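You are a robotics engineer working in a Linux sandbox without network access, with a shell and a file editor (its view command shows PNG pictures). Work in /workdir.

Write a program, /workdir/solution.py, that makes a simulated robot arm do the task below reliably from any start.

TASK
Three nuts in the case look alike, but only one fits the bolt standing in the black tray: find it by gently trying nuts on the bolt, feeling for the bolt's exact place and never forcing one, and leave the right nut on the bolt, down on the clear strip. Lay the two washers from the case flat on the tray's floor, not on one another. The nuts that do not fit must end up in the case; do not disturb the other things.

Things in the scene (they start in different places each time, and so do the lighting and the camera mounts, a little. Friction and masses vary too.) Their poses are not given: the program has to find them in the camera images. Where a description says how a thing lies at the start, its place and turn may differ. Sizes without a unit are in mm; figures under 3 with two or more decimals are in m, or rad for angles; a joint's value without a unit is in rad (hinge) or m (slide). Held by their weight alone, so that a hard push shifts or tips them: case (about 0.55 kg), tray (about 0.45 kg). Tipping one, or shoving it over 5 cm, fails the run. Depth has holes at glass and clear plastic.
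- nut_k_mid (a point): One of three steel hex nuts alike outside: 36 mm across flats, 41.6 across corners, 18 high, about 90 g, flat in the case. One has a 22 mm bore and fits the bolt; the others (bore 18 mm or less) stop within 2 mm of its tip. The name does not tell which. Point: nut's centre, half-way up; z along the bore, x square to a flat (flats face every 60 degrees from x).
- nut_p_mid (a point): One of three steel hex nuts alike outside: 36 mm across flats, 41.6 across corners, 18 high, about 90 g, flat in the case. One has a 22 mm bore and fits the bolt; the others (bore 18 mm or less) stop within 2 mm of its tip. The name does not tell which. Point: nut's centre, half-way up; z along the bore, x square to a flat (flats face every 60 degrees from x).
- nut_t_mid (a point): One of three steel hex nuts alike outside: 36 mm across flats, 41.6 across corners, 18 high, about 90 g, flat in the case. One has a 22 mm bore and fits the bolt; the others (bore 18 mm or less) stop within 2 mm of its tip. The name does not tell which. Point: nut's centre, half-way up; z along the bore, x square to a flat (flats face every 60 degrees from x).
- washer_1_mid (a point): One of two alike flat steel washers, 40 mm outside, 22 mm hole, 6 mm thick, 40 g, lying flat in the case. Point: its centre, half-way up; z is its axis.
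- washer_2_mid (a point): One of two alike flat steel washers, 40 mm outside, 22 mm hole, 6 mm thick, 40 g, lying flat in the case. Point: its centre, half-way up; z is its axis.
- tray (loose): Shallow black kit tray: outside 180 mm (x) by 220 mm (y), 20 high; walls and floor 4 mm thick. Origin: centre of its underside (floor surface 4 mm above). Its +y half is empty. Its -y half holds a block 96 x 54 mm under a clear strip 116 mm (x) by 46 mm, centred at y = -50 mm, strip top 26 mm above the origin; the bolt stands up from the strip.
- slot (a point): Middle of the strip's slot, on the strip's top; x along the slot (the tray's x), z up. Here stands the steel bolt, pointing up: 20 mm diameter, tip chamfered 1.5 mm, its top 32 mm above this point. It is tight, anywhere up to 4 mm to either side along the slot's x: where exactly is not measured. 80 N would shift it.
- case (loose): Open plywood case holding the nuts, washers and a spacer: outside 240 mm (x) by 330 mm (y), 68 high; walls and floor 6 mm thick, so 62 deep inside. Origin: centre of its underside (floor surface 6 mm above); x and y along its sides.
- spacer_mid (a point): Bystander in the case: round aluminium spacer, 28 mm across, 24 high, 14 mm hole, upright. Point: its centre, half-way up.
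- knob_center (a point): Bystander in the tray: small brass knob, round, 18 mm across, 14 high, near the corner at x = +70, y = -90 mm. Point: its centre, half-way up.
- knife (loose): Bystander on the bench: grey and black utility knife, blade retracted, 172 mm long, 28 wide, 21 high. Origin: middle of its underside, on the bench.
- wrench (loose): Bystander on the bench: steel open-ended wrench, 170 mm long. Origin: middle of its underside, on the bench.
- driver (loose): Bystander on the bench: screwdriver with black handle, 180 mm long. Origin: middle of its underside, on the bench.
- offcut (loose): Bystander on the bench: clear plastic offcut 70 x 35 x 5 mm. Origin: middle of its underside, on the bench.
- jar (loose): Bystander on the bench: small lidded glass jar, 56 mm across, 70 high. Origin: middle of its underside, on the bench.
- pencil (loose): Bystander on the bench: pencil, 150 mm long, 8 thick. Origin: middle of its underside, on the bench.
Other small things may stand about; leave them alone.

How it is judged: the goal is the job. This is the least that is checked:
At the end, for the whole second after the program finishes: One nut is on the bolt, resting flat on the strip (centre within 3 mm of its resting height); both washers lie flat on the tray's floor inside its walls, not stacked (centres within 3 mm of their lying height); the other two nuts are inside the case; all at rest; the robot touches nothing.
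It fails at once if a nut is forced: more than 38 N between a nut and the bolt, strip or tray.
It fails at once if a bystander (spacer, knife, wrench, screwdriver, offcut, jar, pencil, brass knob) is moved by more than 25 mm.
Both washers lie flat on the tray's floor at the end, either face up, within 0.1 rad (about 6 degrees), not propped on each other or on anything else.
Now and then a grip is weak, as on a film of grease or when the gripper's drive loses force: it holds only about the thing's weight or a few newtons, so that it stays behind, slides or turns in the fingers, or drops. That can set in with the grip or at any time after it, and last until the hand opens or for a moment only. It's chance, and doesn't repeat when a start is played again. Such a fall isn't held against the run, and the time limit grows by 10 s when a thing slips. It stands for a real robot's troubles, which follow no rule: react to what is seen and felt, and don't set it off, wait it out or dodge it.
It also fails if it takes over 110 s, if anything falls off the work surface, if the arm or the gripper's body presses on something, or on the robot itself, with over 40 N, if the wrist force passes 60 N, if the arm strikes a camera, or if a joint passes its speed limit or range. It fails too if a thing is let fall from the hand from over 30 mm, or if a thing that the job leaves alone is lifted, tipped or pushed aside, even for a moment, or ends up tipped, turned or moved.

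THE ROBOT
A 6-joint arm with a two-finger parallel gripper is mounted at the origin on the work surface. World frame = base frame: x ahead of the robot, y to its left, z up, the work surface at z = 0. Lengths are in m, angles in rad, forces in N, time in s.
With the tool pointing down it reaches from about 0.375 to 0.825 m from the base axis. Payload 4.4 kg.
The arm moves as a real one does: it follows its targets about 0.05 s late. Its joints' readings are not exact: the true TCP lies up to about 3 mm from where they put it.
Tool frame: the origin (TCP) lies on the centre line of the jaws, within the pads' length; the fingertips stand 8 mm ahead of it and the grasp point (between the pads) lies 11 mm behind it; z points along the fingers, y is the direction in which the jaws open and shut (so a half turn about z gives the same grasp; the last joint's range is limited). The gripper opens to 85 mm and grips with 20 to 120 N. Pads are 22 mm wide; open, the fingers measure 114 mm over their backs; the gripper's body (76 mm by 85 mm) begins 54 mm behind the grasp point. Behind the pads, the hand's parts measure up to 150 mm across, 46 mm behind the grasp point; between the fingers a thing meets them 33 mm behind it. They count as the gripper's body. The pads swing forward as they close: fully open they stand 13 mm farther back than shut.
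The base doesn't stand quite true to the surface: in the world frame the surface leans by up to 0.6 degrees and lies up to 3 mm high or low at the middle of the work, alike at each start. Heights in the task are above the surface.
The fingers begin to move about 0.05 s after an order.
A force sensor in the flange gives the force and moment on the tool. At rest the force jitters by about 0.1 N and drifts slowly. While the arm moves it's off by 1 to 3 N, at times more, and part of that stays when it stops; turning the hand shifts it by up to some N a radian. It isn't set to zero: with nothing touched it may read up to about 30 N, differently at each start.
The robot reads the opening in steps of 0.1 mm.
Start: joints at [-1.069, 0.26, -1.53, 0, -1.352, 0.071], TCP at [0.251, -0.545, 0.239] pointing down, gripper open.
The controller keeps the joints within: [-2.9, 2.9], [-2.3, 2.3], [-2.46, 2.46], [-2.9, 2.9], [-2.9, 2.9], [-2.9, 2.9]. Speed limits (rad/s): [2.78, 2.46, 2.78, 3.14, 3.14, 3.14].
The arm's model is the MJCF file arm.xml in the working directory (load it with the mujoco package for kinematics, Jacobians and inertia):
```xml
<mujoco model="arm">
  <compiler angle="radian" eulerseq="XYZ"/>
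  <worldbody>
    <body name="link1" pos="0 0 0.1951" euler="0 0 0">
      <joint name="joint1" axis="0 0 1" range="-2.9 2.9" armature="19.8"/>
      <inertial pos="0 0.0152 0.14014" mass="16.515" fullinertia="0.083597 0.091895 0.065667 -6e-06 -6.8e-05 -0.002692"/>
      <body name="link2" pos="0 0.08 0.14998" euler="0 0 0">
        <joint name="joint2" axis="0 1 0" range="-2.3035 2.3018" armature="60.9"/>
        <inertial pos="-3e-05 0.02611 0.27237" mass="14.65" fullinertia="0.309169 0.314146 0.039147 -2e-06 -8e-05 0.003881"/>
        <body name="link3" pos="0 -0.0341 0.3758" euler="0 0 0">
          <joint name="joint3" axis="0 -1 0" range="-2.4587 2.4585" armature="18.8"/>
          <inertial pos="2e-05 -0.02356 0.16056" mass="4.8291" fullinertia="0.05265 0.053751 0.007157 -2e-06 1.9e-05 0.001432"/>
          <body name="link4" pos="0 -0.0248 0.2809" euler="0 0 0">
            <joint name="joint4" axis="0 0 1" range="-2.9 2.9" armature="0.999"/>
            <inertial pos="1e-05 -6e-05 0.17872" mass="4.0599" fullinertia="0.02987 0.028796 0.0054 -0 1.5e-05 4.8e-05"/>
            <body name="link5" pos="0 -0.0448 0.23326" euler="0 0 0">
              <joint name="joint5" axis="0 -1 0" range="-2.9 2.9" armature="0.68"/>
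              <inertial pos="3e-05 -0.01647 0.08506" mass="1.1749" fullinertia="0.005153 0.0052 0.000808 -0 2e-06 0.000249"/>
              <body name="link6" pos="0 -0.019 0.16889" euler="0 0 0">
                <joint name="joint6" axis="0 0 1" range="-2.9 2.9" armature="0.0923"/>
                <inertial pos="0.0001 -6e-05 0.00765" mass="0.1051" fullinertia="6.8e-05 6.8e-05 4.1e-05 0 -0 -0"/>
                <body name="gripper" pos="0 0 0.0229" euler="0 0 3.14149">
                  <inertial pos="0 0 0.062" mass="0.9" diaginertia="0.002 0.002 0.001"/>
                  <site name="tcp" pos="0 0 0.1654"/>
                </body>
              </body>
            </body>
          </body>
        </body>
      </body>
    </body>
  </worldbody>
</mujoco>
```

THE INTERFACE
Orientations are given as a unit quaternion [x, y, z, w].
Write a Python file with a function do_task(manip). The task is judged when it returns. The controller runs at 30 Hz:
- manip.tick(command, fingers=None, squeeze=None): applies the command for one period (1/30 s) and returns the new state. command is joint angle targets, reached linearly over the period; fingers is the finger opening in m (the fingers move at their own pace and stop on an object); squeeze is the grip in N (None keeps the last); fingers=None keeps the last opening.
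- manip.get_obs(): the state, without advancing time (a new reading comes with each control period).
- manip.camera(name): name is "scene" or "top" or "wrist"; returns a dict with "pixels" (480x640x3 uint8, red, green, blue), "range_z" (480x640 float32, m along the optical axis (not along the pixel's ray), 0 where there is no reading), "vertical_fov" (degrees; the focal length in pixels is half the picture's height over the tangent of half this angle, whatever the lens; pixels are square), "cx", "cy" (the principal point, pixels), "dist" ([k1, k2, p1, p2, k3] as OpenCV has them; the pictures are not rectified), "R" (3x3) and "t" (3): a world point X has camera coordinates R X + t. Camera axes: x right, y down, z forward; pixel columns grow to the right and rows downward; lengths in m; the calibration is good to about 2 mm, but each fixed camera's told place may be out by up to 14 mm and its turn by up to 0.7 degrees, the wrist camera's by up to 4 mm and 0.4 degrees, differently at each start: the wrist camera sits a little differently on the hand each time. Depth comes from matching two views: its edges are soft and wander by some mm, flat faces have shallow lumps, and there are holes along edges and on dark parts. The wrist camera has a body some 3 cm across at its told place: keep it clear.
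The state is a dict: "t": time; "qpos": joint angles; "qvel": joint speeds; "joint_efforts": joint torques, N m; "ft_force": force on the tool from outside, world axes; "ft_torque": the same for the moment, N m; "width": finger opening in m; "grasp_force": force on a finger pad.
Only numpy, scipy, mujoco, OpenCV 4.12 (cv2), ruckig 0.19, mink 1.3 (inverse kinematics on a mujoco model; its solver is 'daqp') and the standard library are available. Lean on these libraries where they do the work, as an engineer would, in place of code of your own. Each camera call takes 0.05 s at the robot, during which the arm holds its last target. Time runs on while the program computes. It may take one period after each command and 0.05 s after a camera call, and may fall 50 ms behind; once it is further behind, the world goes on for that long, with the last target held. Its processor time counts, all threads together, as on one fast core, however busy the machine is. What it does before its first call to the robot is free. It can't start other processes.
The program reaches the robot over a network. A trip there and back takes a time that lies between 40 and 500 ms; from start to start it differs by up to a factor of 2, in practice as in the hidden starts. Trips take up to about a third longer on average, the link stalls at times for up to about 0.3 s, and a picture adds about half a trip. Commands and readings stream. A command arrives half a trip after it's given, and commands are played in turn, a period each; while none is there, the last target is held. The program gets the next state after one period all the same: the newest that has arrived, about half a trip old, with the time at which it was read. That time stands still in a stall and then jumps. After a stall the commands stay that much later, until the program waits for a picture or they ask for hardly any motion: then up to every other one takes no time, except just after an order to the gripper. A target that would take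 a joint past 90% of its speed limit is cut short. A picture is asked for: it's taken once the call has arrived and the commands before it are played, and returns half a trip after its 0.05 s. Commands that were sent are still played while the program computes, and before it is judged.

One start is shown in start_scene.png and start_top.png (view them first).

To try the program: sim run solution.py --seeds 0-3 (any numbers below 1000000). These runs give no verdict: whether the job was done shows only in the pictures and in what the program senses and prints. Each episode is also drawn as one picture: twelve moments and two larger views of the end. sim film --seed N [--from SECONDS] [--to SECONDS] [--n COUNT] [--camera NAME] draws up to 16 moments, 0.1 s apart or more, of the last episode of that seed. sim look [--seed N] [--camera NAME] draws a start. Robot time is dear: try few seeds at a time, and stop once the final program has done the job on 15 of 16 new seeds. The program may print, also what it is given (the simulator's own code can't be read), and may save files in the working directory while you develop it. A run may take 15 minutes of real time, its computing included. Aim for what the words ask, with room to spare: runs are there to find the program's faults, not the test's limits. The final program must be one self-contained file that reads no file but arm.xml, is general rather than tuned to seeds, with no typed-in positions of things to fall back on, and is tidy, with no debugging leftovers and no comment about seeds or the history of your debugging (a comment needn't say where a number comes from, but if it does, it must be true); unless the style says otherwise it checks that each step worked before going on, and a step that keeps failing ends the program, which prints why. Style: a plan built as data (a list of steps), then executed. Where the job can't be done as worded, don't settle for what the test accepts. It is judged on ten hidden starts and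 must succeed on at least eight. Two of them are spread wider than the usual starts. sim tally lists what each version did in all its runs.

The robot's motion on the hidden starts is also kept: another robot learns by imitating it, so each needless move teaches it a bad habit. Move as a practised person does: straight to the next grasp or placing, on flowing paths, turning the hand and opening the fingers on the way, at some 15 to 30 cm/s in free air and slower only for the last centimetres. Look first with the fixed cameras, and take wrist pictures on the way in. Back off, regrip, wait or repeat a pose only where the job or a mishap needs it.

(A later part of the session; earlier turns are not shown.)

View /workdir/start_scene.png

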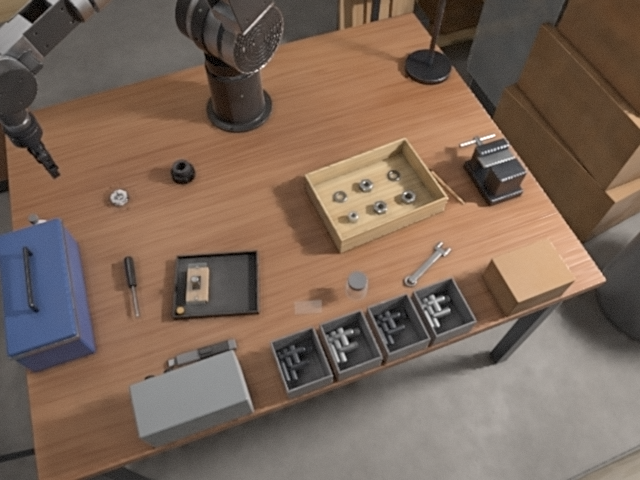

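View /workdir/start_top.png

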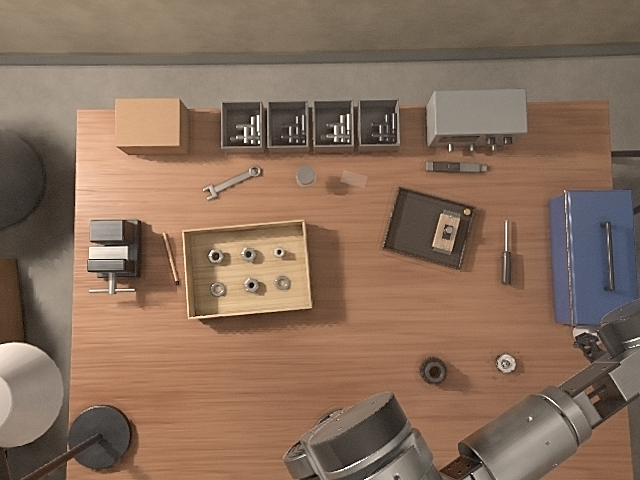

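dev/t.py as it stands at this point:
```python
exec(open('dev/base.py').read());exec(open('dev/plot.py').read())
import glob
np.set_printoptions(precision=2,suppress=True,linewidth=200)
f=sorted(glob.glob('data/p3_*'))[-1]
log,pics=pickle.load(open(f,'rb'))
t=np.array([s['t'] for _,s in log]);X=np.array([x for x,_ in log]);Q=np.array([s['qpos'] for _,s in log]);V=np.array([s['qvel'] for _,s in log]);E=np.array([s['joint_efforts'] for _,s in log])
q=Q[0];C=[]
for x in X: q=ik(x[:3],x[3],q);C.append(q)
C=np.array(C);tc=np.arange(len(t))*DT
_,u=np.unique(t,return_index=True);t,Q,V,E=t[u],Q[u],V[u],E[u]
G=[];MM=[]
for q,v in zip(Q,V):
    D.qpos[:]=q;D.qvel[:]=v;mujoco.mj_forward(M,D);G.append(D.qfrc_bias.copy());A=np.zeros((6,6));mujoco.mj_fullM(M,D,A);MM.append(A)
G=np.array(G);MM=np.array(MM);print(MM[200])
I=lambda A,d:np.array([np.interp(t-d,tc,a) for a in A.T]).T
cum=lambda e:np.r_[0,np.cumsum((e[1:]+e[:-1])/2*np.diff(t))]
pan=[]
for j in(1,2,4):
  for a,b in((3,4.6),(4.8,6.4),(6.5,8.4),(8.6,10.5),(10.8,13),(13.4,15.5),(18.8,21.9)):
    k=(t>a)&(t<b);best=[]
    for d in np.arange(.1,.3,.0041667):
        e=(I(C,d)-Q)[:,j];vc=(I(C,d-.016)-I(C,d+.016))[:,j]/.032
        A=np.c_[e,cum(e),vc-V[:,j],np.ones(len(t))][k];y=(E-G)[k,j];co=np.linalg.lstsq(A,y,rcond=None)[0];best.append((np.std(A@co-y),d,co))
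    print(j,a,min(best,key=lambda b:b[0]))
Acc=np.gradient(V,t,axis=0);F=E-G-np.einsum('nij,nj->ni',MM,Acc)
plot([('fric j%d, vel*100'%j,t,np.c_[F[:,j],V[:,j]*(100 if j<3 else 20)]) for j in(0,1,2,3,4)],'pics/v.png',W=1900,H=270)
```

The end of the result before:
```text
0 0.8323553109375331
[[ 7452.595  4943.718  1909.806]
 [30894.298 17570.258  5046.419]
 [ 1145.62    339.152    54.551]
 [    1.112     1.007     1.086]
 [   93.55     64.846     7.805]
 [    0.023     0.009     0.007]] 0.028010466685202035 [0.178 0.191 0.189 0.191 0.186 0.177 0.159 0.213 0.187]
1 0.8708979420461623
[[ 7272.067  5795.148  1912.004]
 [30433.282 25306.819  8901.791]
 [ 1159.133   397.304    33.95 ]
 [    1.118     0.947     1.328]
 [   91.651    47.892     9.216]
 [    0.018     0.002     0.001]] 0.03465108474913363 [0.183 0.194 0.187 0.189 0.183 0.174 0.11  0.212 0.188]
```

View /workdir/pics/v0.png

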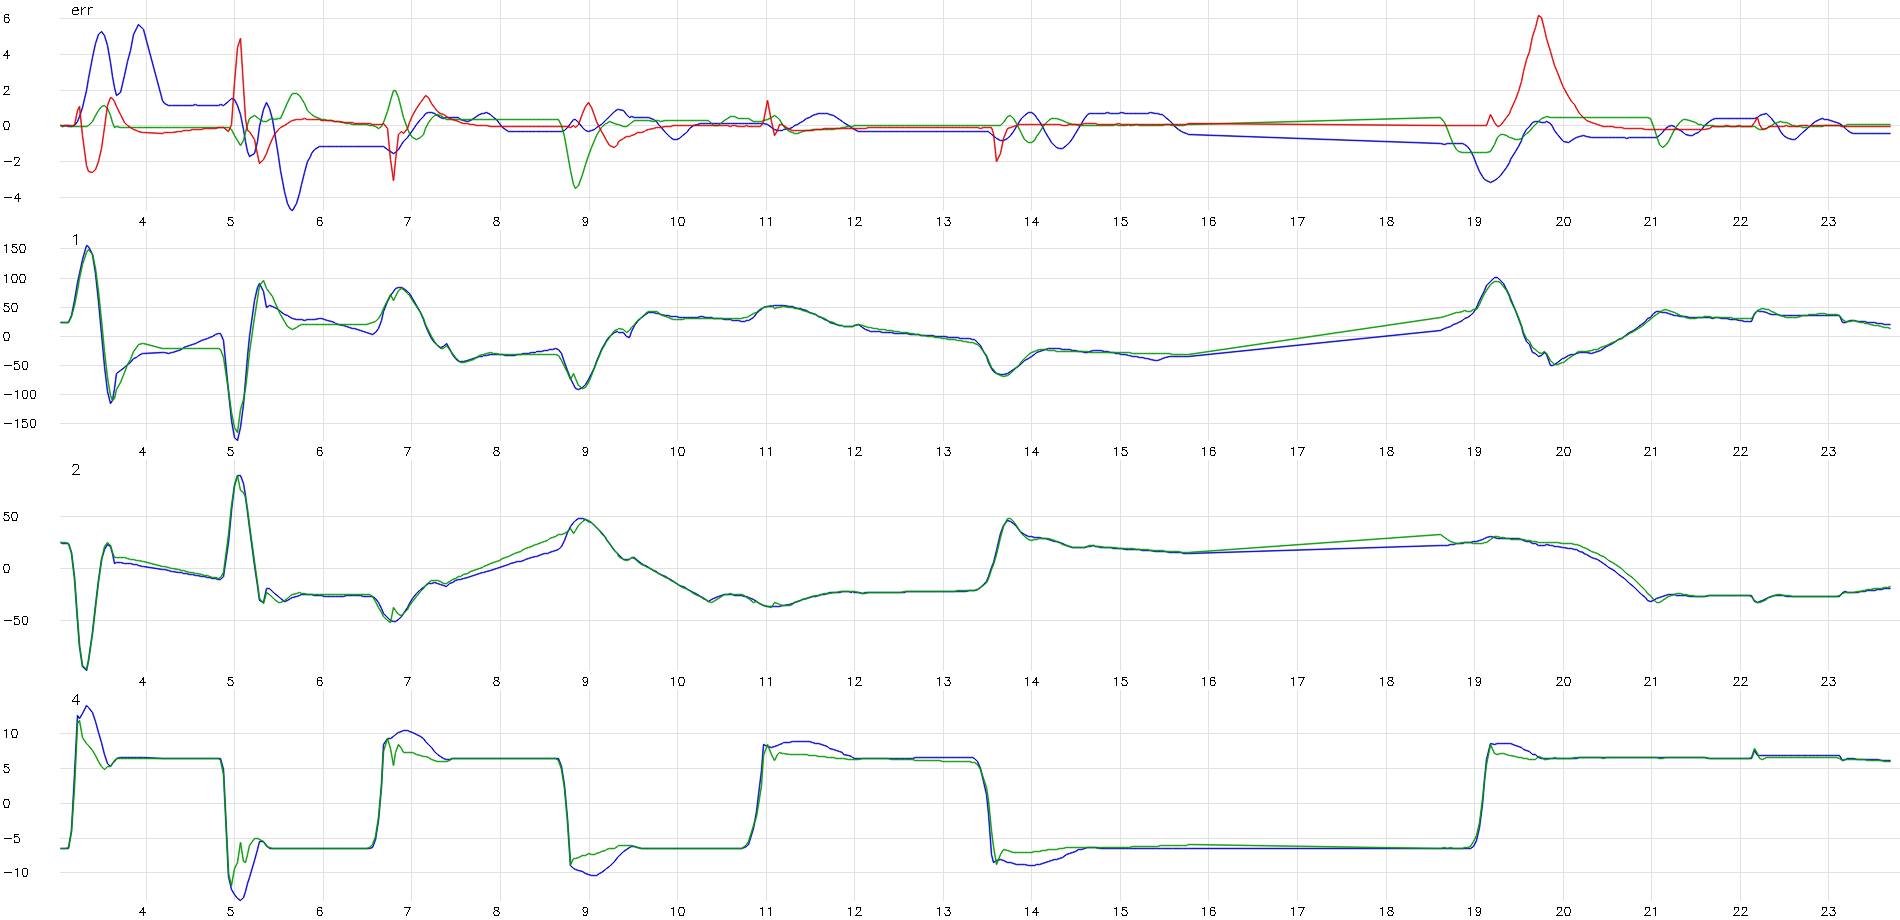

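```bash
cd /workdir; cat > dev/t.py <<'E'
exec(open('dev/base.py').read());exec(open('dev/per.py').read())
import glob
np.set_printoptions(precision=2,suppress=True,linewidth=200)
log,pics=pickle.load(open(sorted(glob.glob('data/p1_*'))[0],'rb'))
c=pics[2][3];s=pics[2][2];off,_=calib(c,s);p,R=fk(s['qpos']);mt=R.T@(-c['R'].T@c['t']-p);mR=c['R']@R
for j in(2,4):
    c=pics[j][3];R=c['R'].T@mR;p=-c['R'].T@c['t']-R@mt;P=(V2(c).P-p)@R+off
    for z in np.arange(0,-.1,-.008):
        Q=P[(P[:,2]<z)&(P[:,2]>z-.008)]
        if len(Q)>20: print(j,round(z*1e3),len(Q),np.percentile(abs(Q[:,1]),99)*1e3,np.percentile(Q[:,0],99)*1e3)
q=np.array([0,.26,-1.53,0,-1.35,0])
for z in(.01,.11,.2,.24):
  print(z,[(r,ik(np.array([r,0,z]),0,q)[2].round(2)) for r in(.28,.3,.33,.36,.4)])
E
python dev/t.py
```

```text
2 0 206 98.49760928036002 9.747988932668763
2 -8 1090 65.07632132861968 11.532551173847269
2 -16 1663 82.14540100907743 11.65217370719719
2 -24 1990 76.57278636181695 11.653803705624371
2 -32 2028 74.79498705553966 11.62326894708475
2 -40 1937 76.54046358340086 13.290619608929815
2 -48 4398 73.81170945479316 14.056632363963928
2 -56 10067 72.38555192168211 15.059402097421733
2 -64 8111 71.83506838533725 17.82653125339405
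2 -72 9703 70.65187015159206 18.106359866196133
2 -80 1427 31.9041444237675 19.48197253593739
4 0 801 69.01285486200588 11.405936677162888
4 -8 1243 61.326776854266136 11.521595217758986
4 -16 1462 83.27553685289614 11.521326456086609
4 -24 1525 73.42232509140189 11.717962750744002
4 -32 1881 73.66497444469258 13.501962609078666
4 -40 4056 68.41493354834897 13.864497462688748
4 -48 10198 61.182011411133324 13.58130947908567
4 -56 5907 62.36382500783892 17.850176245079588
4 -64 10326 62.588997630402126 17.900038051489535
4 -72 8773 63.66821953185729 18.052563188447095
4 -80 1174 25.297926939198987 19.54615471639927
0.01 [(0.28, np.float64(-2.59)), (0.3, np.float64(-2.53)), (0.33, np.float64(-2.45)), (0.36, np.float64(-2.37)), (0.4, np.float64(-2.26))]
0.11 [(0.28, np.float64(-2.52)), (0.3, np.float64(-2.47)), (0.33, np.float64(-2.39)), (0.36, np.float64(-2.32)), (0.4, np.float64(-2.22))]
0.2 [(0.28, np.float64(-2.4)), (0.3, np.float64(-2.35)), (0.33, np.float64(-2.29)), (0.36, np.float64(-2.22)), (0.4, np.float64(-2.12))]
0.24 [(0.28, np.float64(-2.33)), (0.3, np.float64(-2.29)), (0.33, np.float64(-2.22)), (0.36, np.float64(-2.16)), (0.4, np.float64(-2.07))]
```

```bash
cd /workdir; cat > solution.py <<'E'
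"""Lay two washers in the tray, then find the nut that fits the bolt and seat it.

The job is the list PLAN at the end of the file; execute() runs it step by step.
Units are m, rad, N and s. A hand pose is (x, y, z, yaw) of the TCP, pointing down.
"""
from collections import Counter, deque
from dataclasses import dataclass
from functools import lru_cache
from typing import Callable

import cv2
import mink
import mujoco
import numpy as np
from scipy.optimize import least_squares
from scipy.signal.windows import hann
from scipy.spatial.transform import Rotation


@dataclass(frozen=True)
class Box:
    """An open box: outer half sizes, height, and thickness of walls and floor."""
    name: str
    half: tuple
    height: float
    wall: float


@dataclass(frozen=True)
class Kind:
    """A ring-shaped part: width across the grip, thickness, and how to hold it."""
    name: str
    width: float
    thickness: float
    tip_gap: float      # fingertips above the part's underside
    squeeze: float


CASE = Box("case", (0.120, 0.165), 0.068, 0.006)
TRAY = Box("tray", (0.090, 0.110), 0.020, 0.004)
NUT = Kind("nut", 0.036, 0.018, 0.005, 20.0)
WASHER = Kind("washer", 0.040, 0.006, 0.0018, 30.0)
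SLOT_Y, STRIP_TOP, BOLT_LENGTH = -0.050, 0.026, 0.032
WASHER_SPOTS = [(0.038, 0.044), (-0.038, 0.044), (0.042, 0.062), (-0.042, 0.062),
                (0.042, 0.022), (-0.042, 0.022)]      # in the tray's frame

DT = 1 / 30
OPENING = 0.052         # of the fingers when they go down around a part or let it go
PAD_HALF_WIDTH, PAD_BACK = 0.011, -0.0445   # tool x of a pad's side, z of its back end when open
CARRY_Z, LOOK_Z, SURVEY_Z = 0.105, 0.125, 0.200     # TCP above the surface
FAST, CREEP = 0.28, 0.002
BRAKING = 3.5           # speed allowed per distance still to go, 1/s
BUMP, TOUCH = 8.0, 3.0  # forces that stop an approach and a nut's trial


class StepFailed(Exception):
    """A step's check did not pass."""


def turn(yaw):
    """Rotation of the plane."""
    return np.array([[np.cos(yaw), -np.sin(yaw)], [np.sin(yaw), np.cos(yaw)]])


def pointing_down(yaw):
    """The tool's rotation matrix."""
    return Rotation.from_euler("ZX", [yaw, np.pi]).as_matrix()


def wrap(angle, period):
    return (angle + period / 2) % period - period / 2


def apart(a, b):
    """Horizontal distance; a may be an array of points."""
    return np.linalg.norm(np.asarray(a)[..., :2] - np.asarray(b)[:2], axis=-1)


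def at_height(pose, z):
    return np.array([pose[0], pose[1], z, pose[3]])


def tip_reach(opening):
    """How far the fingertips stand ahead of the TCP: the pads swing on 57.5 mm links."""
    return np.sqrt(0.0575 ** 2 - (opening / 2 - 0.0057) ** 2) - 0.0492


# ---------------------------------------------------------------- motion

class Servo:
    """Leads the joint targets by what the joints' PID loops need against inertia and friction.

    Without it a joint sticks when it reverses, and the TCP overshoots by millimetres.
    The gains and frictions are estimates from the arm's recorded motion.
    """
    KP = np.array([5500.0, 7800.0, 5000.0, 1700.0, 1700.0, 1700.0])
    KI = 3.8 * KP
    KD = np.array([550.0, 1100.0, 340.0, 50.0, 50.0, 50.0])
    DRY = np.array([17.0, 30.0, 23.0, 0.0, 5.5, 0.0])
    VISCOUS = np.array([15.0, 35.0, 30.0, 0.0, 2.0, 0.0])
    INERTIA = np.array([22.0, 66.0, 21.0, 1.1, 0.76, 0.09])

    def __init__(self, q):
        self.q = q
        self.speed, self.direction, self.lead, self.integral = np.zeros((4, 6))

    def target(self, q):
        speed = (q - self.q) / DT
        self.direction = np.clip(self.direction + (q - self.q) / 3e-4, -1, 1)
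        torque = (self.INERTIA * (speed - self.speed) / DT + self.VISCOUS * speed
                  + self.DRY * self.direction)
        self.lead = ((torque - self.integral + self.KD * self.lead / DT)
                     / (self.KP + self.KD / DT + self.KI * DT))
        self.integral = self.integral + self.KI * self.lead * DT
        self.q, self.speed = q, speed
        return q + self.lead


def cruise(_):
    """Speed law for free air. A speed law maps the path still to go to a speed."""
    return FAST


def landing(to_go):
    """Speed law that slows over the last centimetres."""
    return min(FAST, 0.008 + BRAKING * to_go)


class Arm:
    """Smooth, guarded motion of the downward-pointing hand."""
    SMOOTHING = hann(17)[1:-1] / hann(17).sum()
    TURN_RADIUS = 0.2   # path length that a radian of yaw counts as

    def __init__(self, manip):
        model = mujoco.MjModel.from_xml_path("arm.xml")
        self.wanted, self.sensed = mink.Configuration(model), mink.Configuration(model)
        self.task = mink.FrameTask("tcp", "site", position_cost=1.0, orientation_cost=0.3)
        self.limits = [mink.ConfigurationLimit(model)]
        self.manip = manip
        self.state = manip.get_obs()
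        self.wanted.update(np.array(self.state["qpos"]))
        self.servo = Servo(self.wanted.q)
        position, rotation = self.tcp()
        self.pose = np.r_[position, np.arctan2(rotation[1, 0], rotation[0, 0])]
        self.wrenches = deque([np.r_[self.state["ft_force"], self.state["ft_torque"]]], maxlen=8)
        self.stale_ticks = 0

    def tcp(self):
        """Position and rotation of the TCP in the newest reading."""
        self.sensed.update(np.array(self.state["qpos"]))
        frame = self.sensed.get_transform_frame_to_world("tcp", "site")
        return frame.translation(), frame.rotation().as_matrix()

    def wrench(self, readings=8):
        """Force and moment, averaged over the last readings."""
        return np.mean(list(self.wrenches)[-readings:], axis=0)

    def tick(self, pose, **gripper):
        self.pose = np.array(pose, float)
        self.task.set_target(mink.SE3.from_rotation_and_translation(
            mink.SO3.from_matrix(pointing_down(pose[3])), self.pose[:3]))
        for _ in range(2):
            velocity = mink.solve_ik(self.wanted, [self.task], DT, "daqp", 1e-8, limits=self.limits)
            self.wanted.integrate_inplace(velocity, DT)
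        before = self.state["t"]
        self.state = self.manip.tick(self.servo.target(self.wanted.q), **gripper)
        self.stale_ticks = self.stale_ticks + 1 if self.state["t"] == before else 0
        self.wrenches.append(np.r_[self.state["ft_force"], self.state["ft_torque"]])

    def wait(self, seconds, until=lambda: False, **gripper):
        """Hold the pose; returns whether the condition came true in time."""
        for _ in range(round(seconds / DT)):
            self.tick(self.pose, **gripper)
            gripper = {}
            if until():
                return True
        return False

    def follow(self, waypoints, speed=cruise, contact=None, give_up=lambda: False, **gripper):
        """Flow through the waypoints with rounded corners; returns how the move ended.

        "contact": the force changed by more than `contact` in the slow part, and the hand
        stopped at once. "gave up": give_up() came true, and the hand braked. Else "arrived".
        """
        points = np.array([self.pose, *waypoints], float)
        legs = np.diff(points, axis=0)
        lengths = np.maximum(np.linalg.norm(legs[:, :3], axis=1), abs(legs[:, 3]) * self.TURN_RADIUS)
        marks = np.r_[0, np.cumsum(lengths + 1e-9)]
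        window = deque([points[0]] * len(self.SMOOTHING), maxlen=len(self.SMOOTHING))
        done, outcome, self.tare = 0.0, "arrived", None
        while True:
            if outcome == "arrived":
                done = min(marks[-1], done + speed(marks[-1] - done) * DT)
            window.append(np.array([np.interp(done, marks, axis) for axis in points.T]))
            self.tick(self.SMOOTHING @ np.array(window), **gripper)
            gripper = {}
            if contact and self.tare is None and speed(marks[-1] - done) < 0.03:
                self.tare = self.wrench()
            if self.tare is not None:
                self.wait_out_stall()
                if np.linalg.norm((self.wrench(1) - self.tare)[:3]) > contact:
                    self.tick(at_height(self.pose, max(self.pose[2], self.tcp()[0][2])))
                    return "contact"
            if give_up():
                outcome = "gave up"
            if np.array_equal(window[0], window[-1]):
                return outcome

    def wait_out_stall(self):
        """Near a contact, do not move on while no readings arrive."""
        if self.stale_ticks > 1:
            self.wait(1.0, until=lambda: self.stale_ticks == 0)

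    def settle(self):
        """Wait until the readings show the hand where it was sent."""
        self.wait(0.8, until=lambda: np.linalg.norm(self.tcp()[0] - self.pose[:3]) < 0.001)


# ---------------------------------------------------------------- seeing

@lru_cache
def pixel_rays(focal, cx, cy, distortion):
    pixels = np.mgrid[:480, :640][::-1].reshape(2, -1).T.astype(np.float32)
    matrix = np.array([[focal, 0, cx], [0, focal, cy], [0, 0, 1]])
    rays = cv2.undistortPoints(pixels[:, None], matrix, np.array(distortion))[:, 0]
    return np.c_[rays, np.ones(len(rays), np.float32)]


class View:
    """A picture as a cloud of world points, seen from `eye`."""

    def __init__(self, picture, shift=0.0):
        focal = 240 / np.tan(np.radians(picture["vertical_fov"]) / 2)
        rotation = np.array(picture["R"])
        self.eye = -rotation.T @ picture["t"] + shift
        self.rays = (pixel_rays(focal, picture["cx"], picture["cy"], tuple(picture["dist"]))
                     @ rotation.astype(np.float32))
        depth = picture["range_z"].ravel()
        self.pixels, self.valid = picture["pixels"], depth > 0
        self.points = (self.rays * depth[:, None] + self.eye.astype(np.float32))[self.valid]

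    def near(self, centre, half):
        """The points over a square around the centre."""
        x, y = self.points[:, 0], self.points[:, 1]
        return self.points[(abs(x - centre[0]) < half) & (abs(y - centre[1]) < half)].astype(float)


def mode(values, width=0.0005):
    """The value around which most others crowd."""
    if len(values) < 10:
        raise StepFailed("too few depth readings where a surface was expected")
    values = np.sort(values)
    crowd = np.searchsorted(values, values + 2 * width) - np.arange(len(values))
    centre = values[crowd.argmax():][:crowd.max()].mean()
    return values[abs(values - centre) <= width].mean()


def fit_plane(points, tolerances, plane):
    """Refine (a, b, c) of z = a x + b y + c on the points that lie ever closer to it."""
    design = np.c_[points[:, :2], np.ones(len(points))]
    for tolerance in tolerances:
        close = abs(design @ plane - points[:, 2]) < tolerance
        plane = np.linalg.lstsq(design[close], points[close, 2], rcond=None)[0]
    return plane


@dataclass
class Placement:
    """Where a box stands: the middle of its underside, and its yaw."""
    box: Box
    origin: np.ndarray
    yaw: float

    def world(self, x, y, z=0.0):
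        return self.origin + np.r_[turn(self.yaw) @ [x, y], z]

    def outside(self, points):
        """How far points lie outside the walls' outer faces; negative within."""
        local = (np.asarray(points)[..., :2] - self.origin[:2]) @ turn(self.yaw)
        return (abs(local) - self.box.half).max(axis=-1)

    def refined(self, view):
        """This placement fitted to the box's rim and floor in a wrist picture."""
        box, points = self.box, view.points[::3].astype(float)
        outside = self.outside(points)
        low = abs(points[:, 2] - self.origin[2] - box.wall) < 0.012
        base = mode(points[low & (outside < -0.03), 2], 0.001) - box.wall
        rim = points[(abs(outside) < 0.04) & (abs(points[:, 2] - base - box.height) < 0.003)]
        if len(rim) < 60:
            raise StepFailed(f"the {box.name}'s rim is not where it was expected")

        def misfit(p):
            off_rim = Placement(box, p, p[2]).outside(rim) + box.wall / 2
            return np.r_[off_rim, 0.1 * (p[:2] - self.origin[:2])]

        p = np.r_[self.origin[:2], self.yaw]
        for scale in (0.01, 0.002):
            p = least_squares(misfit, p, loss="cauchy", f_scale=scale, x_scale=[1, 1, 8], ftol=1e-4).x
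        if np.mean(abs(misfit(p)) < 0.005) < 0.4:
            raise StepFailed(f"the {box.name}'s rim does not match its size")
        return Placement(box, np.r_[p[:2], base], p[2])


class BenchMap:
    """The bench as a fixed camera sees it, laid out as maps seen from straight above."""
    CELL, CORNER, SHAPE = 0.006, np.array([0.1, -0.75]), (150, 250)

    def __init__(self, view):
        points = view.points.astype(float)
        work = points[(abs(points[:, 0] - 0.5) < 0.3) & (abs(points[:, 1]) < 0.6)][::8]
        plane = fit_plane(work, (0.015, 0.008, 0.005), np.array([0, 0, mode(work[:, 2], 0.005)]))
        self.level = plane @ [0.5, 0, 1]
        points[:, 2] -= points[:, :2] @ plane[:2] + plane[2]
        self.points = points
        self.view = view

    def layer(self, xy, values):
        """The mean of the values in each cell."""
        cells = np.floor((xy - self.CORNER) / self.CELL).astype(int)
        inside = ((cells >= 0) & (cells < self.SHAPE)).all(axis=1)
        index = np.ravel_multi_index(cells[inside].T, self.SHAPE)
        total, count = (np.bincount(index, w, np.prod(self.SHAPE)) for w in (values[inside], None))
        return (total / np.maximum(count, 1)).reshape(self.SHAPE).astype(np.float32)

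    def match(self, box, layers, patterns, yaws):
        """The placement at which patterns(x, y), in the box's frame, best match the layers."""
        reach = int(np.hypot(*box.half) / self.CELL) + 2
        grid = np.moveaxis(np.mgrid[-reach:reach + 1, -reach:reach + 1], 0, -1) * self.CELL
        found = []
        for yaw in yaws:
            x, y = np.moveaxis(grid @ turn(yaw), -1, 0)
            score = np.mean([cv2.matchTemplate(layer, pattern.astype(np.float32), cv2.TM_CCOEFF_NORMED)
                             for layer, pattern in zip(layers, patterns(x, y))], axis=0)
            found.append((score.max(), yaw, np.unravel_index(score.argmax(), score.shape)))
        score, yaw, cell = max(found)
        if score < 0.3:
            raise StepFailed(f"no {box.name} in the fixed camera's picture")
        xy = self.CORNER + (np.array(cell) + reach + 0.5) * self.CELL
        return Placement(box, np.r_[xy, 0.0], yaw)

    def find_case(self):
        """The case shows as a rectangle of raised rim."""
        height = self.points[:, 2]
        rim = self.layer(self.points[:, :2], (height > 0.035) & (height < 0.085))

        def patterns(x, y):
            return [abs(np.maximum(abs(x) - CASE.half[0], abs(y) - CASE.half[1]) + 0.003) < 0.006]

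        return self.match(CASE, [rim], patterns, np.radians(np.arange(-90, 90, 4)))

    def find_tray(self):
        """The tray shows as a dark rectangle, and its clear strip as a hole in the depth."""
        view = self.view
        reach = (self.level + TRAY.height - view.eye[2]) / view.rays[:, 2:]
        xy = view.eye[:2] + view.rays[:, :2] * reach
        darkness = self.layer(xy, -np.log(view.pixels[..., 0].ravel() + 30.0))
        holes = self.layer(xy, ~view.valid)

        def patterns(x, y):
            block = (abs(x) < 0.048) & (abs(y - SLOT_Y) < 0.027)
            strip = (abs(x) < 0.058) & (abs(y - SLOT_Y) < 0.023)
            slot = (abs(x) < 0.02) & (abs(y - SLOT_Y) < 0.011)
            return [(abs(x) < TRAY.half[0]) & (abs(y) < TRAY.half[1]) & ~block, strip & ~slot]

        return self.match(TRAY, [darkness, holes], patterns, np.radians(np.arange(-180, 180, 8)))

    def tallest(self, start, end):
        """Height of the tallest thing that stands beside the line between two places."""
        points = self.points[(self.points[:, 2] > 0.04) & (self.points[:, 2] < 0.2)]
        way = end[:2] - start[:2]
        along = np.clip((points[:, :2] - start[:2]) @ way / (way @ way + 1e-9), 0, 1)
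        beside = np.linalg.norm(points[:, :2] - start[:2] - np.outer(along, way), axis=1) < 0.08
        return np.sort(points[beside, 2])[-15] if beside.sum() > 15 else 0.0


class WristCamera:
    """Wrist pictures, corrected for how the camera really sits on the hand."""

    def __init__(self, arm):
        """Needs the arm at rest and fully open: the pads serve as the calibration target."""
        self.manip = arm.manip
        picture = self.manip.camera("wrist")
        view, (position, rotation) = View(picture), arm.tcp()
        points = (view.points - position) @ rotation
        x, y, z = points[(abs(points[:, 0]) < 0.02) & (abs(abs(points[:, 1]) - 0.045) < 0.012)
                         & (abs(points[:, 2] + 0.032) < 0.02)].T
        midway = z > -0.036
        left, right = (mode(y[midway & (abs(x) < 0.006) & (side * y > 0)]) for side in (-1, 1))
        if abs(right - left - arm.state["width"]) > 0.002:
            raise StepFailed("the wrist camera does not see the pads as they are")
        middle = (left + right) / 2
        on_pad = abs(abs(y - middle) - (right - left) / 2 - 0.0035) < 0.002
        pad_side = mode(x[on_pad & midway])
        pad_back = mode(z[on_pad & ~midway & (abs(x - pad_side + 0.005) < 0.0035)])
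        self.error = np.array([PAD_HALF_WIDTH - pad_side, -middle, PAD_BACK - pad_back])
        self.mount_rotation = picture["R"] @ rotation
        self.mount = (view.eye - position) @ rotation + self.error

    def look(self):
        """A view, with the TCP's position and rotation at the moment it was taken."""
        picture = self.manip.camera("wrist")
        rotation = np.transpose(picture["R"]) @ self.mount_rotation
        view = View(picture, rotation @ self.error)
        view.tcp, view.tool = view.eye - rotation @ self.mount, rotation
        return view


@dataclass
class Ring:
    """A nut or washer as seen: the middle and the normal of its upper face."""
    kind: Kind
    top: np.ndarray
    normal: np.ndarray
    flat_yaw: float     # the way one of a nut's flats faces
    bore: float

    @property
    def tilt(self):
        return np.arccos(self.normal[2])

    @property
    def underside(self):
        """Height of its lowest point."""
        return (self.top[2] - self.kind.thickness * self.normal[2]
                - self.kind.width / 2 * np.sin(self.tilt))


def face_outline(view, points, centre, normal, radius):
    """Where the rays to the points cross a face's plane (in mm), and which end on the face."""
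    axes = Rotation.align_vectors([normal], [[0, 0, 1]])[0].as_matrix()
    eye, local = (view.eye - centre) @ axes, (points - centre) @ axes
    local = local[local[:, 2] < 0.002]      # what stands higher hides the face
    crossing = eye[:2] + (local[:, :2] - eye[:2]) * (eye[2] / (eye[2] - local[:, 2:]))
    keep = np.flatnonzero(np.hypot(*crossing.T) < radius)
    keep = keep[::len(keep) // 3000 + 1]
    return crossing[keep] * 1000, local[keep, 2] > -0.002, axes


def fit_outline(inside_by, start, on_face):
    """Fit a shape, given as depth inside it in mm, to a face; returns parameters and misfit."""
    if on_face.sum() < 50:
        return start, 1.0
    fit = least_squares(lambda p: 0.5 + 0.5 * np.tanh(inside_by(p) / 0.8) - on_face,
                        np.add(start, 0.01), method="lm", xtol=1e-3, ftol=1e-4, max_nfev=100)
    return fit.x, np.sqrt(np.mean(fit.fun ** 2))


def fit_ring(view, kind, guess):
    """The ring of this kind whose upper face is near the guess, or None."""
    points = view.near(guess, 0.07)
    local = points - guess
    band = local[(abs(apart(points, guess) - 0.0145) < 0.002) & (abs(local[:, 2]) < 0.014)]
    if len(band) < 50:
        return None
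    fits = [fit_plane(band, steps, np.array([0, 0, mode(band[:, 2])]))
            for steps in ((0.002, 0.001, 0.001), (0.03, 0.004, 0.002, 0.001))]
    plane = max(fits, key=lambda p: np.sum(abs(band[:, :2] @ p[:2] + p[2] - band[:, 2]) < 0.0007))
    centre, normal = guess + [0, 0, plane[2]], np.r_[-plane[:2], 1] / np.hypot(np.hypot(*plane[:2]), 1)
    xy, on_face, axes = face_outline(view, points, centre, normal, 0.026)

    def inside_by(p):
        x, y = (xy - p[:2]).T
        radius = np.hypot(x, y)
        across = radius * np.cos(wrap(np.arctan2(y, x) - p[4], np.pi / 3)) if kind is NUT else radius
        return np.minimum(p[2] - across, radius - p[3])

    flat_yaw = np.angle(-np.sum((xy[on_face] @ [1, 1j]) ** 6)) / 6
    p, misfit = fit_outline(inside_by, [0, 0, kind.width * 500, 10, flat_yaw], on_face)
    if misfit > 0.3 or abs(p[2] - kind.width * 500 + 0.5) > 1.2 or not 6 < p[3] < 13:
        return None
    return Ring(kind, centre + axes[:, :2] @ p[:2] / 1000, normal, p[4], p[3] / 500), misfit


def find_rings(view, ceiling):
    """All nuts and washers in a view below a height: an even band around a hole."""
    cell, reach = 0.0015, 14
    points = view.points[(view.points[:, 2] < ceiling) & (view.points[:, 2] > -0.02)]
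    corner = points[:, :2].min(axis=0)
    cells = ((points[:, :2] - corner) / cell).astype(int)
    height = np.full(cells.max(axis=0) + 1, -1, np.float32)
    np.maximum.at(height, tuple(cells.T), points[:, 2])
    height = np.where(height < -0.5, cv2.dilate(height, np.ones((3, 3))), height).clip(-0.03)
    dx, dy = np.mgrid[-reach:reach + 1, -reach:reach + 1] * cell
    radius = np.hypot(dx, dy)
    band, hole = (radius > 0.0125) & (radius < 0.016), radius < 0.005

    def mean(image, weights):
        return cv2.filter2D(image, -1, weights.astype(np.float32))

    level = mean(height, band / band.sum())
    sloping = sum(mean(height, band * d / np.sqrt(np.sum(band * d * d) * band.sum())) ** 2
                  for d in (dx, dy))
    uneven = np.sqrt(np.maximum(mean(height ** 2, band / band.sum()) - level ** 2 - sloping, 0))
    score = np.minimum(level - mean(height, hole / hole.sum()), 0.006) - 2 * uneven
    rings = []
    for i, j in np.argwhere((score > 0.002) & (score == cv2.dilate(score, np.ones((15, 15))))):
        guess = np.r_[corner + (np.array([i, j]) + 0.5) * cell, level[i, j]]
        fits = [fit for fit in (fit_ring(view, kind, guess) for kind in (NUT, WASHER)) if fit]
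        if fits and all(apart(guess, ring.top) > 0.01 for ring in rings):
            rings.append(min(fits, key=lambda fit: fit[1])[0])
    return rings


def find_bolt_tip(view, guess):
    """The middle of the bolt's top face."""
    points = view.near(guess, 0.04)
    top = points[(apart(points, guess) < 0.02) & (abs(points[:, 2] - guess[2]) < 0.005)]
    level = mode(top[:, 2])
    centre = np.r_[np.median(top[abs(top[:, 2] - level) < 0.001, :2], axis=0), level]
    xy, on_face, _ = face_outline(view, points, centre, [0, 0, 1], 0.016)
    p, misfit = fit_outline(lambda p: p[2] - np.hypot(*(xy - p[:2]).T), [0, 0, 10], on_face)
    if misfit > 0.3 or abs(p[2] - 9.7) > 1.2:
        raise StepFailed("the bolt's tip is not to be seen")
    return centre + np.r_[p[:2] / 1000, 0]
E
cat > dev/t.py <<'E'
exec(open('solution.py').read())
import glob,pickle,time
np.set_printoptions(precision=3,suppress=True,linewidth=200)
class Fake:
    def __init__(s,st): s.st=st
    def get_obs(s): return s.st
    def camera(s,n): return s.pic
for f in sorted(glob.glob('data/p1_*')):
    log,pics=pickle.load(open(f,'rb'))
    for i in(1,0):
        t=time.time();b=BenchMap(View(pics[i][3]));case,tray=b.find_case(),b.find_tray();print(case.origin,case.yaw,tray.origin,tray.yaw,b.tallest(case.origin,tray.origin),time.time()-t)
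    m=Fake(pics[2][2]);arm=Arm(m);m.pic=pics[2][3];w=WristCamera(arm);print('err',w.error*1e3)
    for n,x,s,c in pics[3:]:
        m.pic=c;t=time.time();v=w.look();t1=time.time()
        pl=case if apart(x,case.origin)<apart(x,tray.origin) else tray
        r=pl.refined(v);t2=time.time();print(pl.box.name,r.origin,r.yaw)
        for g in find_rings(v,.08): print('   ',g.kind.name,g.top*1e3,round(g.tilt,3),round(g.flat_yaw,2),round(g.bore*1e3,1))
        if pl is tray: print('   bolt',find_bolt_tip(v,r.world(0,SLOT_Y,.058))*1e3,r.world(0,SLOT_Y,.058)*1e3)
        print('   t',t1-t,t2-t1,time.time()-t2)
E
OMP_NUM_THREADS=1 python dev/t.py
```

```text
[ 0.487 -0.189  0.   ] 0.17453292519943295 [0.559 0.333 0.   ] -0.06981317007977318 0.061680548285820445 0.2335953712463379
[ 0.475 -0.165  0.   ] 0.17453292519943295 [0.541 0.351 0.   ] -0.06981317007977318 0.055493744034573154 0.17831707000732422
err [ 1.031  2.091 -0.316]
case [ 0.487 -0.184  0.006] 0.14479314004008725
    nut [ 442.221 -192.164   29.861] 0.007 0.38 22.1
    washer [ 454.636 -276.51    17.946] 0.013 -0.43 22.3
    washer [518.465 -89.482  17.15 ] 0.001 0.03 22.5
    nut [ 531.118 -180.934   29.695] 0.003 0.02 19.0
    nut [ 543.039 -264.868   29.98 ] 0.01 0.42 17.6
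   t 0.0077931880950927734 0.02161550521850586 0.19399189949035645
case [ 0.49  -0.186  0.005] 0.13955030302329896
    nut [ 442.547 -192.682   29.645] 0.01 0.37 21.9
    washer [ 454.835 -276.74    17.664] 0.009 0.28 22.5
    washer [518.798 -90.022  16.859] 0.006 -0.41 22.4
    nut [ 530.939 -181.523   29.455] 0.012 0.04 18.3
    nut [ 543.173 -265.594   29.632] 0.003 0.43 16.8
   t 0.008254766464233398 0.020887374877929688 0.22436189651489258
case [ 0.487 -0.186  0.005] 0.13973784098880015
    washer [519.331 -89.04   16.522] 0.006 0.29 22.0
    nut [ 531.796 -180.667   29.344] 0.017 0.04 17.6
    nut [ 543.657 -264.778   29.701] 0.026 0.43 15.7
   t 0.007699728012084961 0.023278474807739258 0.12708449363708496
tray [0.555 0.333 0.001] -0.05849839311096356
   bolt [548.868 283.035  58.923] [551.925 282.708  58.605]
   t 0.007765293121337891 0.01768803596496582 0.056310176849365234
tray [0.555 0.333 0.   ] -0.058378092642275295
   bolt [549.252 284.405  58.387] [552.228 282.97   58.154]
   t 0.007028818130493164 0.018602848052978516 0.051860809326171875
tray [0.555 0.333 0.   ] -0.05652008930471672
   bolt [549.208 284.792  58.758] [552.316 282.69   58.246]
   t 0.007342100143432617 0.017212867736816406 0.05861163139343262
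[ 0.517 -0.195  0.   ] 0.03490658503988659 [0.499 0.291 0.   ] -0.20943951023931956 0.0601509818961248 0.14583396911621094
[ 0.523 -0.207  0.   ] 0.03490658503988659 [0.493 0.279 0.   ] -0.20943951023931956 0.05580736573155976 0.1311345100402832
err [-0.717 -0.719  0.477]
case [ 0.521 -0.19   0.006] 0.02950367618901422
    washer [ 473.517 -106.952   17.718] 0.007 -0.02 22.2
    nut [ 482.296 -274.156   30.14 ] 0.01 0.13 22.3
    nut [ 560.393 -102.019   29.909] 0.005 0.44 18.5
    nut [ 564.27  -192.309   29.773] 0.014 0.19 19.3
    washer [ 567.625 -273.667   17.571] 0.001 -0.41 21.9
   t 0.0077173709869384766 0.018575668334960938 0.24207162857055664
case [ 0.523 -0.189  0.006] 0.031104555376433547
    washer [ 473.829 -107.889   17.31 ] 0.003 0.02 22.5
    nut [ 482.403 -274.907   29.944] 0.005 0.1 22.2
    nut [ 560.419 -103.099   29.609] 0.014 0.47 17.1
    nut [ 564.296 -193.086   29.7  ] 0.008 0.18 18.0
    washer [ 567.247 -274.038   17.58 ] 0.005 0.4 22.3
   t 0.007518291473388672 0.01981377601623535 0.20183086395263672
case [ 0.521 -0.192  0.005] 0.028097313914711864
    nut [ 560.775 -101.937   29.092] 0.005 0.46 17.6
   t 0.009362220764160156 0.0290071964263916 0.09355807304382324
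tray [0.493 0.296 0.001] -0.23553054892486616
   bolt [477.977 248.184  59.61 ] [480.854 247.221  59.256]
   t 0.009276390075683594 0.01925826072692871 0.06025981903076172
tray [0.493 0.296 0.001] -0.23495503689349206
   bolt [478.899 248.651  59.126] [481.053 247.09   58.808]
   t 0.008118152618408203 0.017829418182373047 0.05342984199523926
tray [0.493 0.295 0.001] -0.23464509318754664
   bolt [478.737 249.194  59.175] [481.138 246.736  58.81 ]
   t 0.009078025817871094 0.021403074264526367 0.0944526195526123
[0.421 0.321 0.   ] -0.10471975511965978 [ 0.433 -0.237  0.   ] -0.3490658503988659 0.058401344930836485 0.13489651679992676
[0.451 0.303 0.   ] -0.10471975511965978 [ 0.451 -0.249  0.   ] -0.3490658503988659 0.05697588351590502 0.14678072929382324
err [ 2.92  -0.935 -2.324]
tray [ 0.439 -0.249  0.005] -0.30993959934895954
   bolt [ 424.721 -297.093   63.643] [ 423.753 -296.651   62.814]
   t 0.008096933364868164 0.018744230270385742 0.08723235130310059
tray [ 0.439 -0.249  0.005] -0.3098225049878533
   bolt [ 425.752 -297.017   63.92 ] [ 424.175 -296.72    63.109]
   t 0.007851600646972656 0.02063274383544922 0.05710864067077637
tray [ 0.44  -0.249  0.005] -0.3105457303458864
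   bolt [ 425.743 -296.741   63.864] [ 424.48  -296.292   63.2  ]
   t 0.008622407913208008 0.018224477767944336 0.06286811828613281
case [ 0.434  0.302 -0.   ] -0.1205946395921599
    nut [379.19  221.471  25.277] 0.009 0.31 23.1
    nut [389.081 303.944  24.229] 0.008 0.22 16.6
    nut [467.347 211.042  25.15 ] 0.018 0.04 18.6
    washer [475.523 298.956  11.627] 0.019 0.3 22.5
    washer [489.047 381.248  10.613] 0.01 -0.35 21.9
   t 0.008715629577636719 0.02236151695251465 0.18192648887634277
case [ 0.435  0.303 -0.   ] -0.12921255865059983
    nut [379.898 221.521  25.375] 0.008 0.31 21.7
    nut [389.728 304.317  24.538] 0.022 0.22 16.8
    nut [467.561 211.41   25.44 ] 0.024 0.05 18.1
    washer [475.926 298.998  11.898] 0.014 0.39 22.2
    washer [489.59  380.577  11.041] 0.013 0.04 22.2
   t 0.008700370788574219 0.022047042846679688 0.20107769966125488
case [ 0.434  0.301 -0.   ] -0.12235506008253419
    washer [489.488 381.739  11.256] 0.011 0.38 22.3
   t 0.007918119430541992 0.02305316925048828 0.08966994285583496
```

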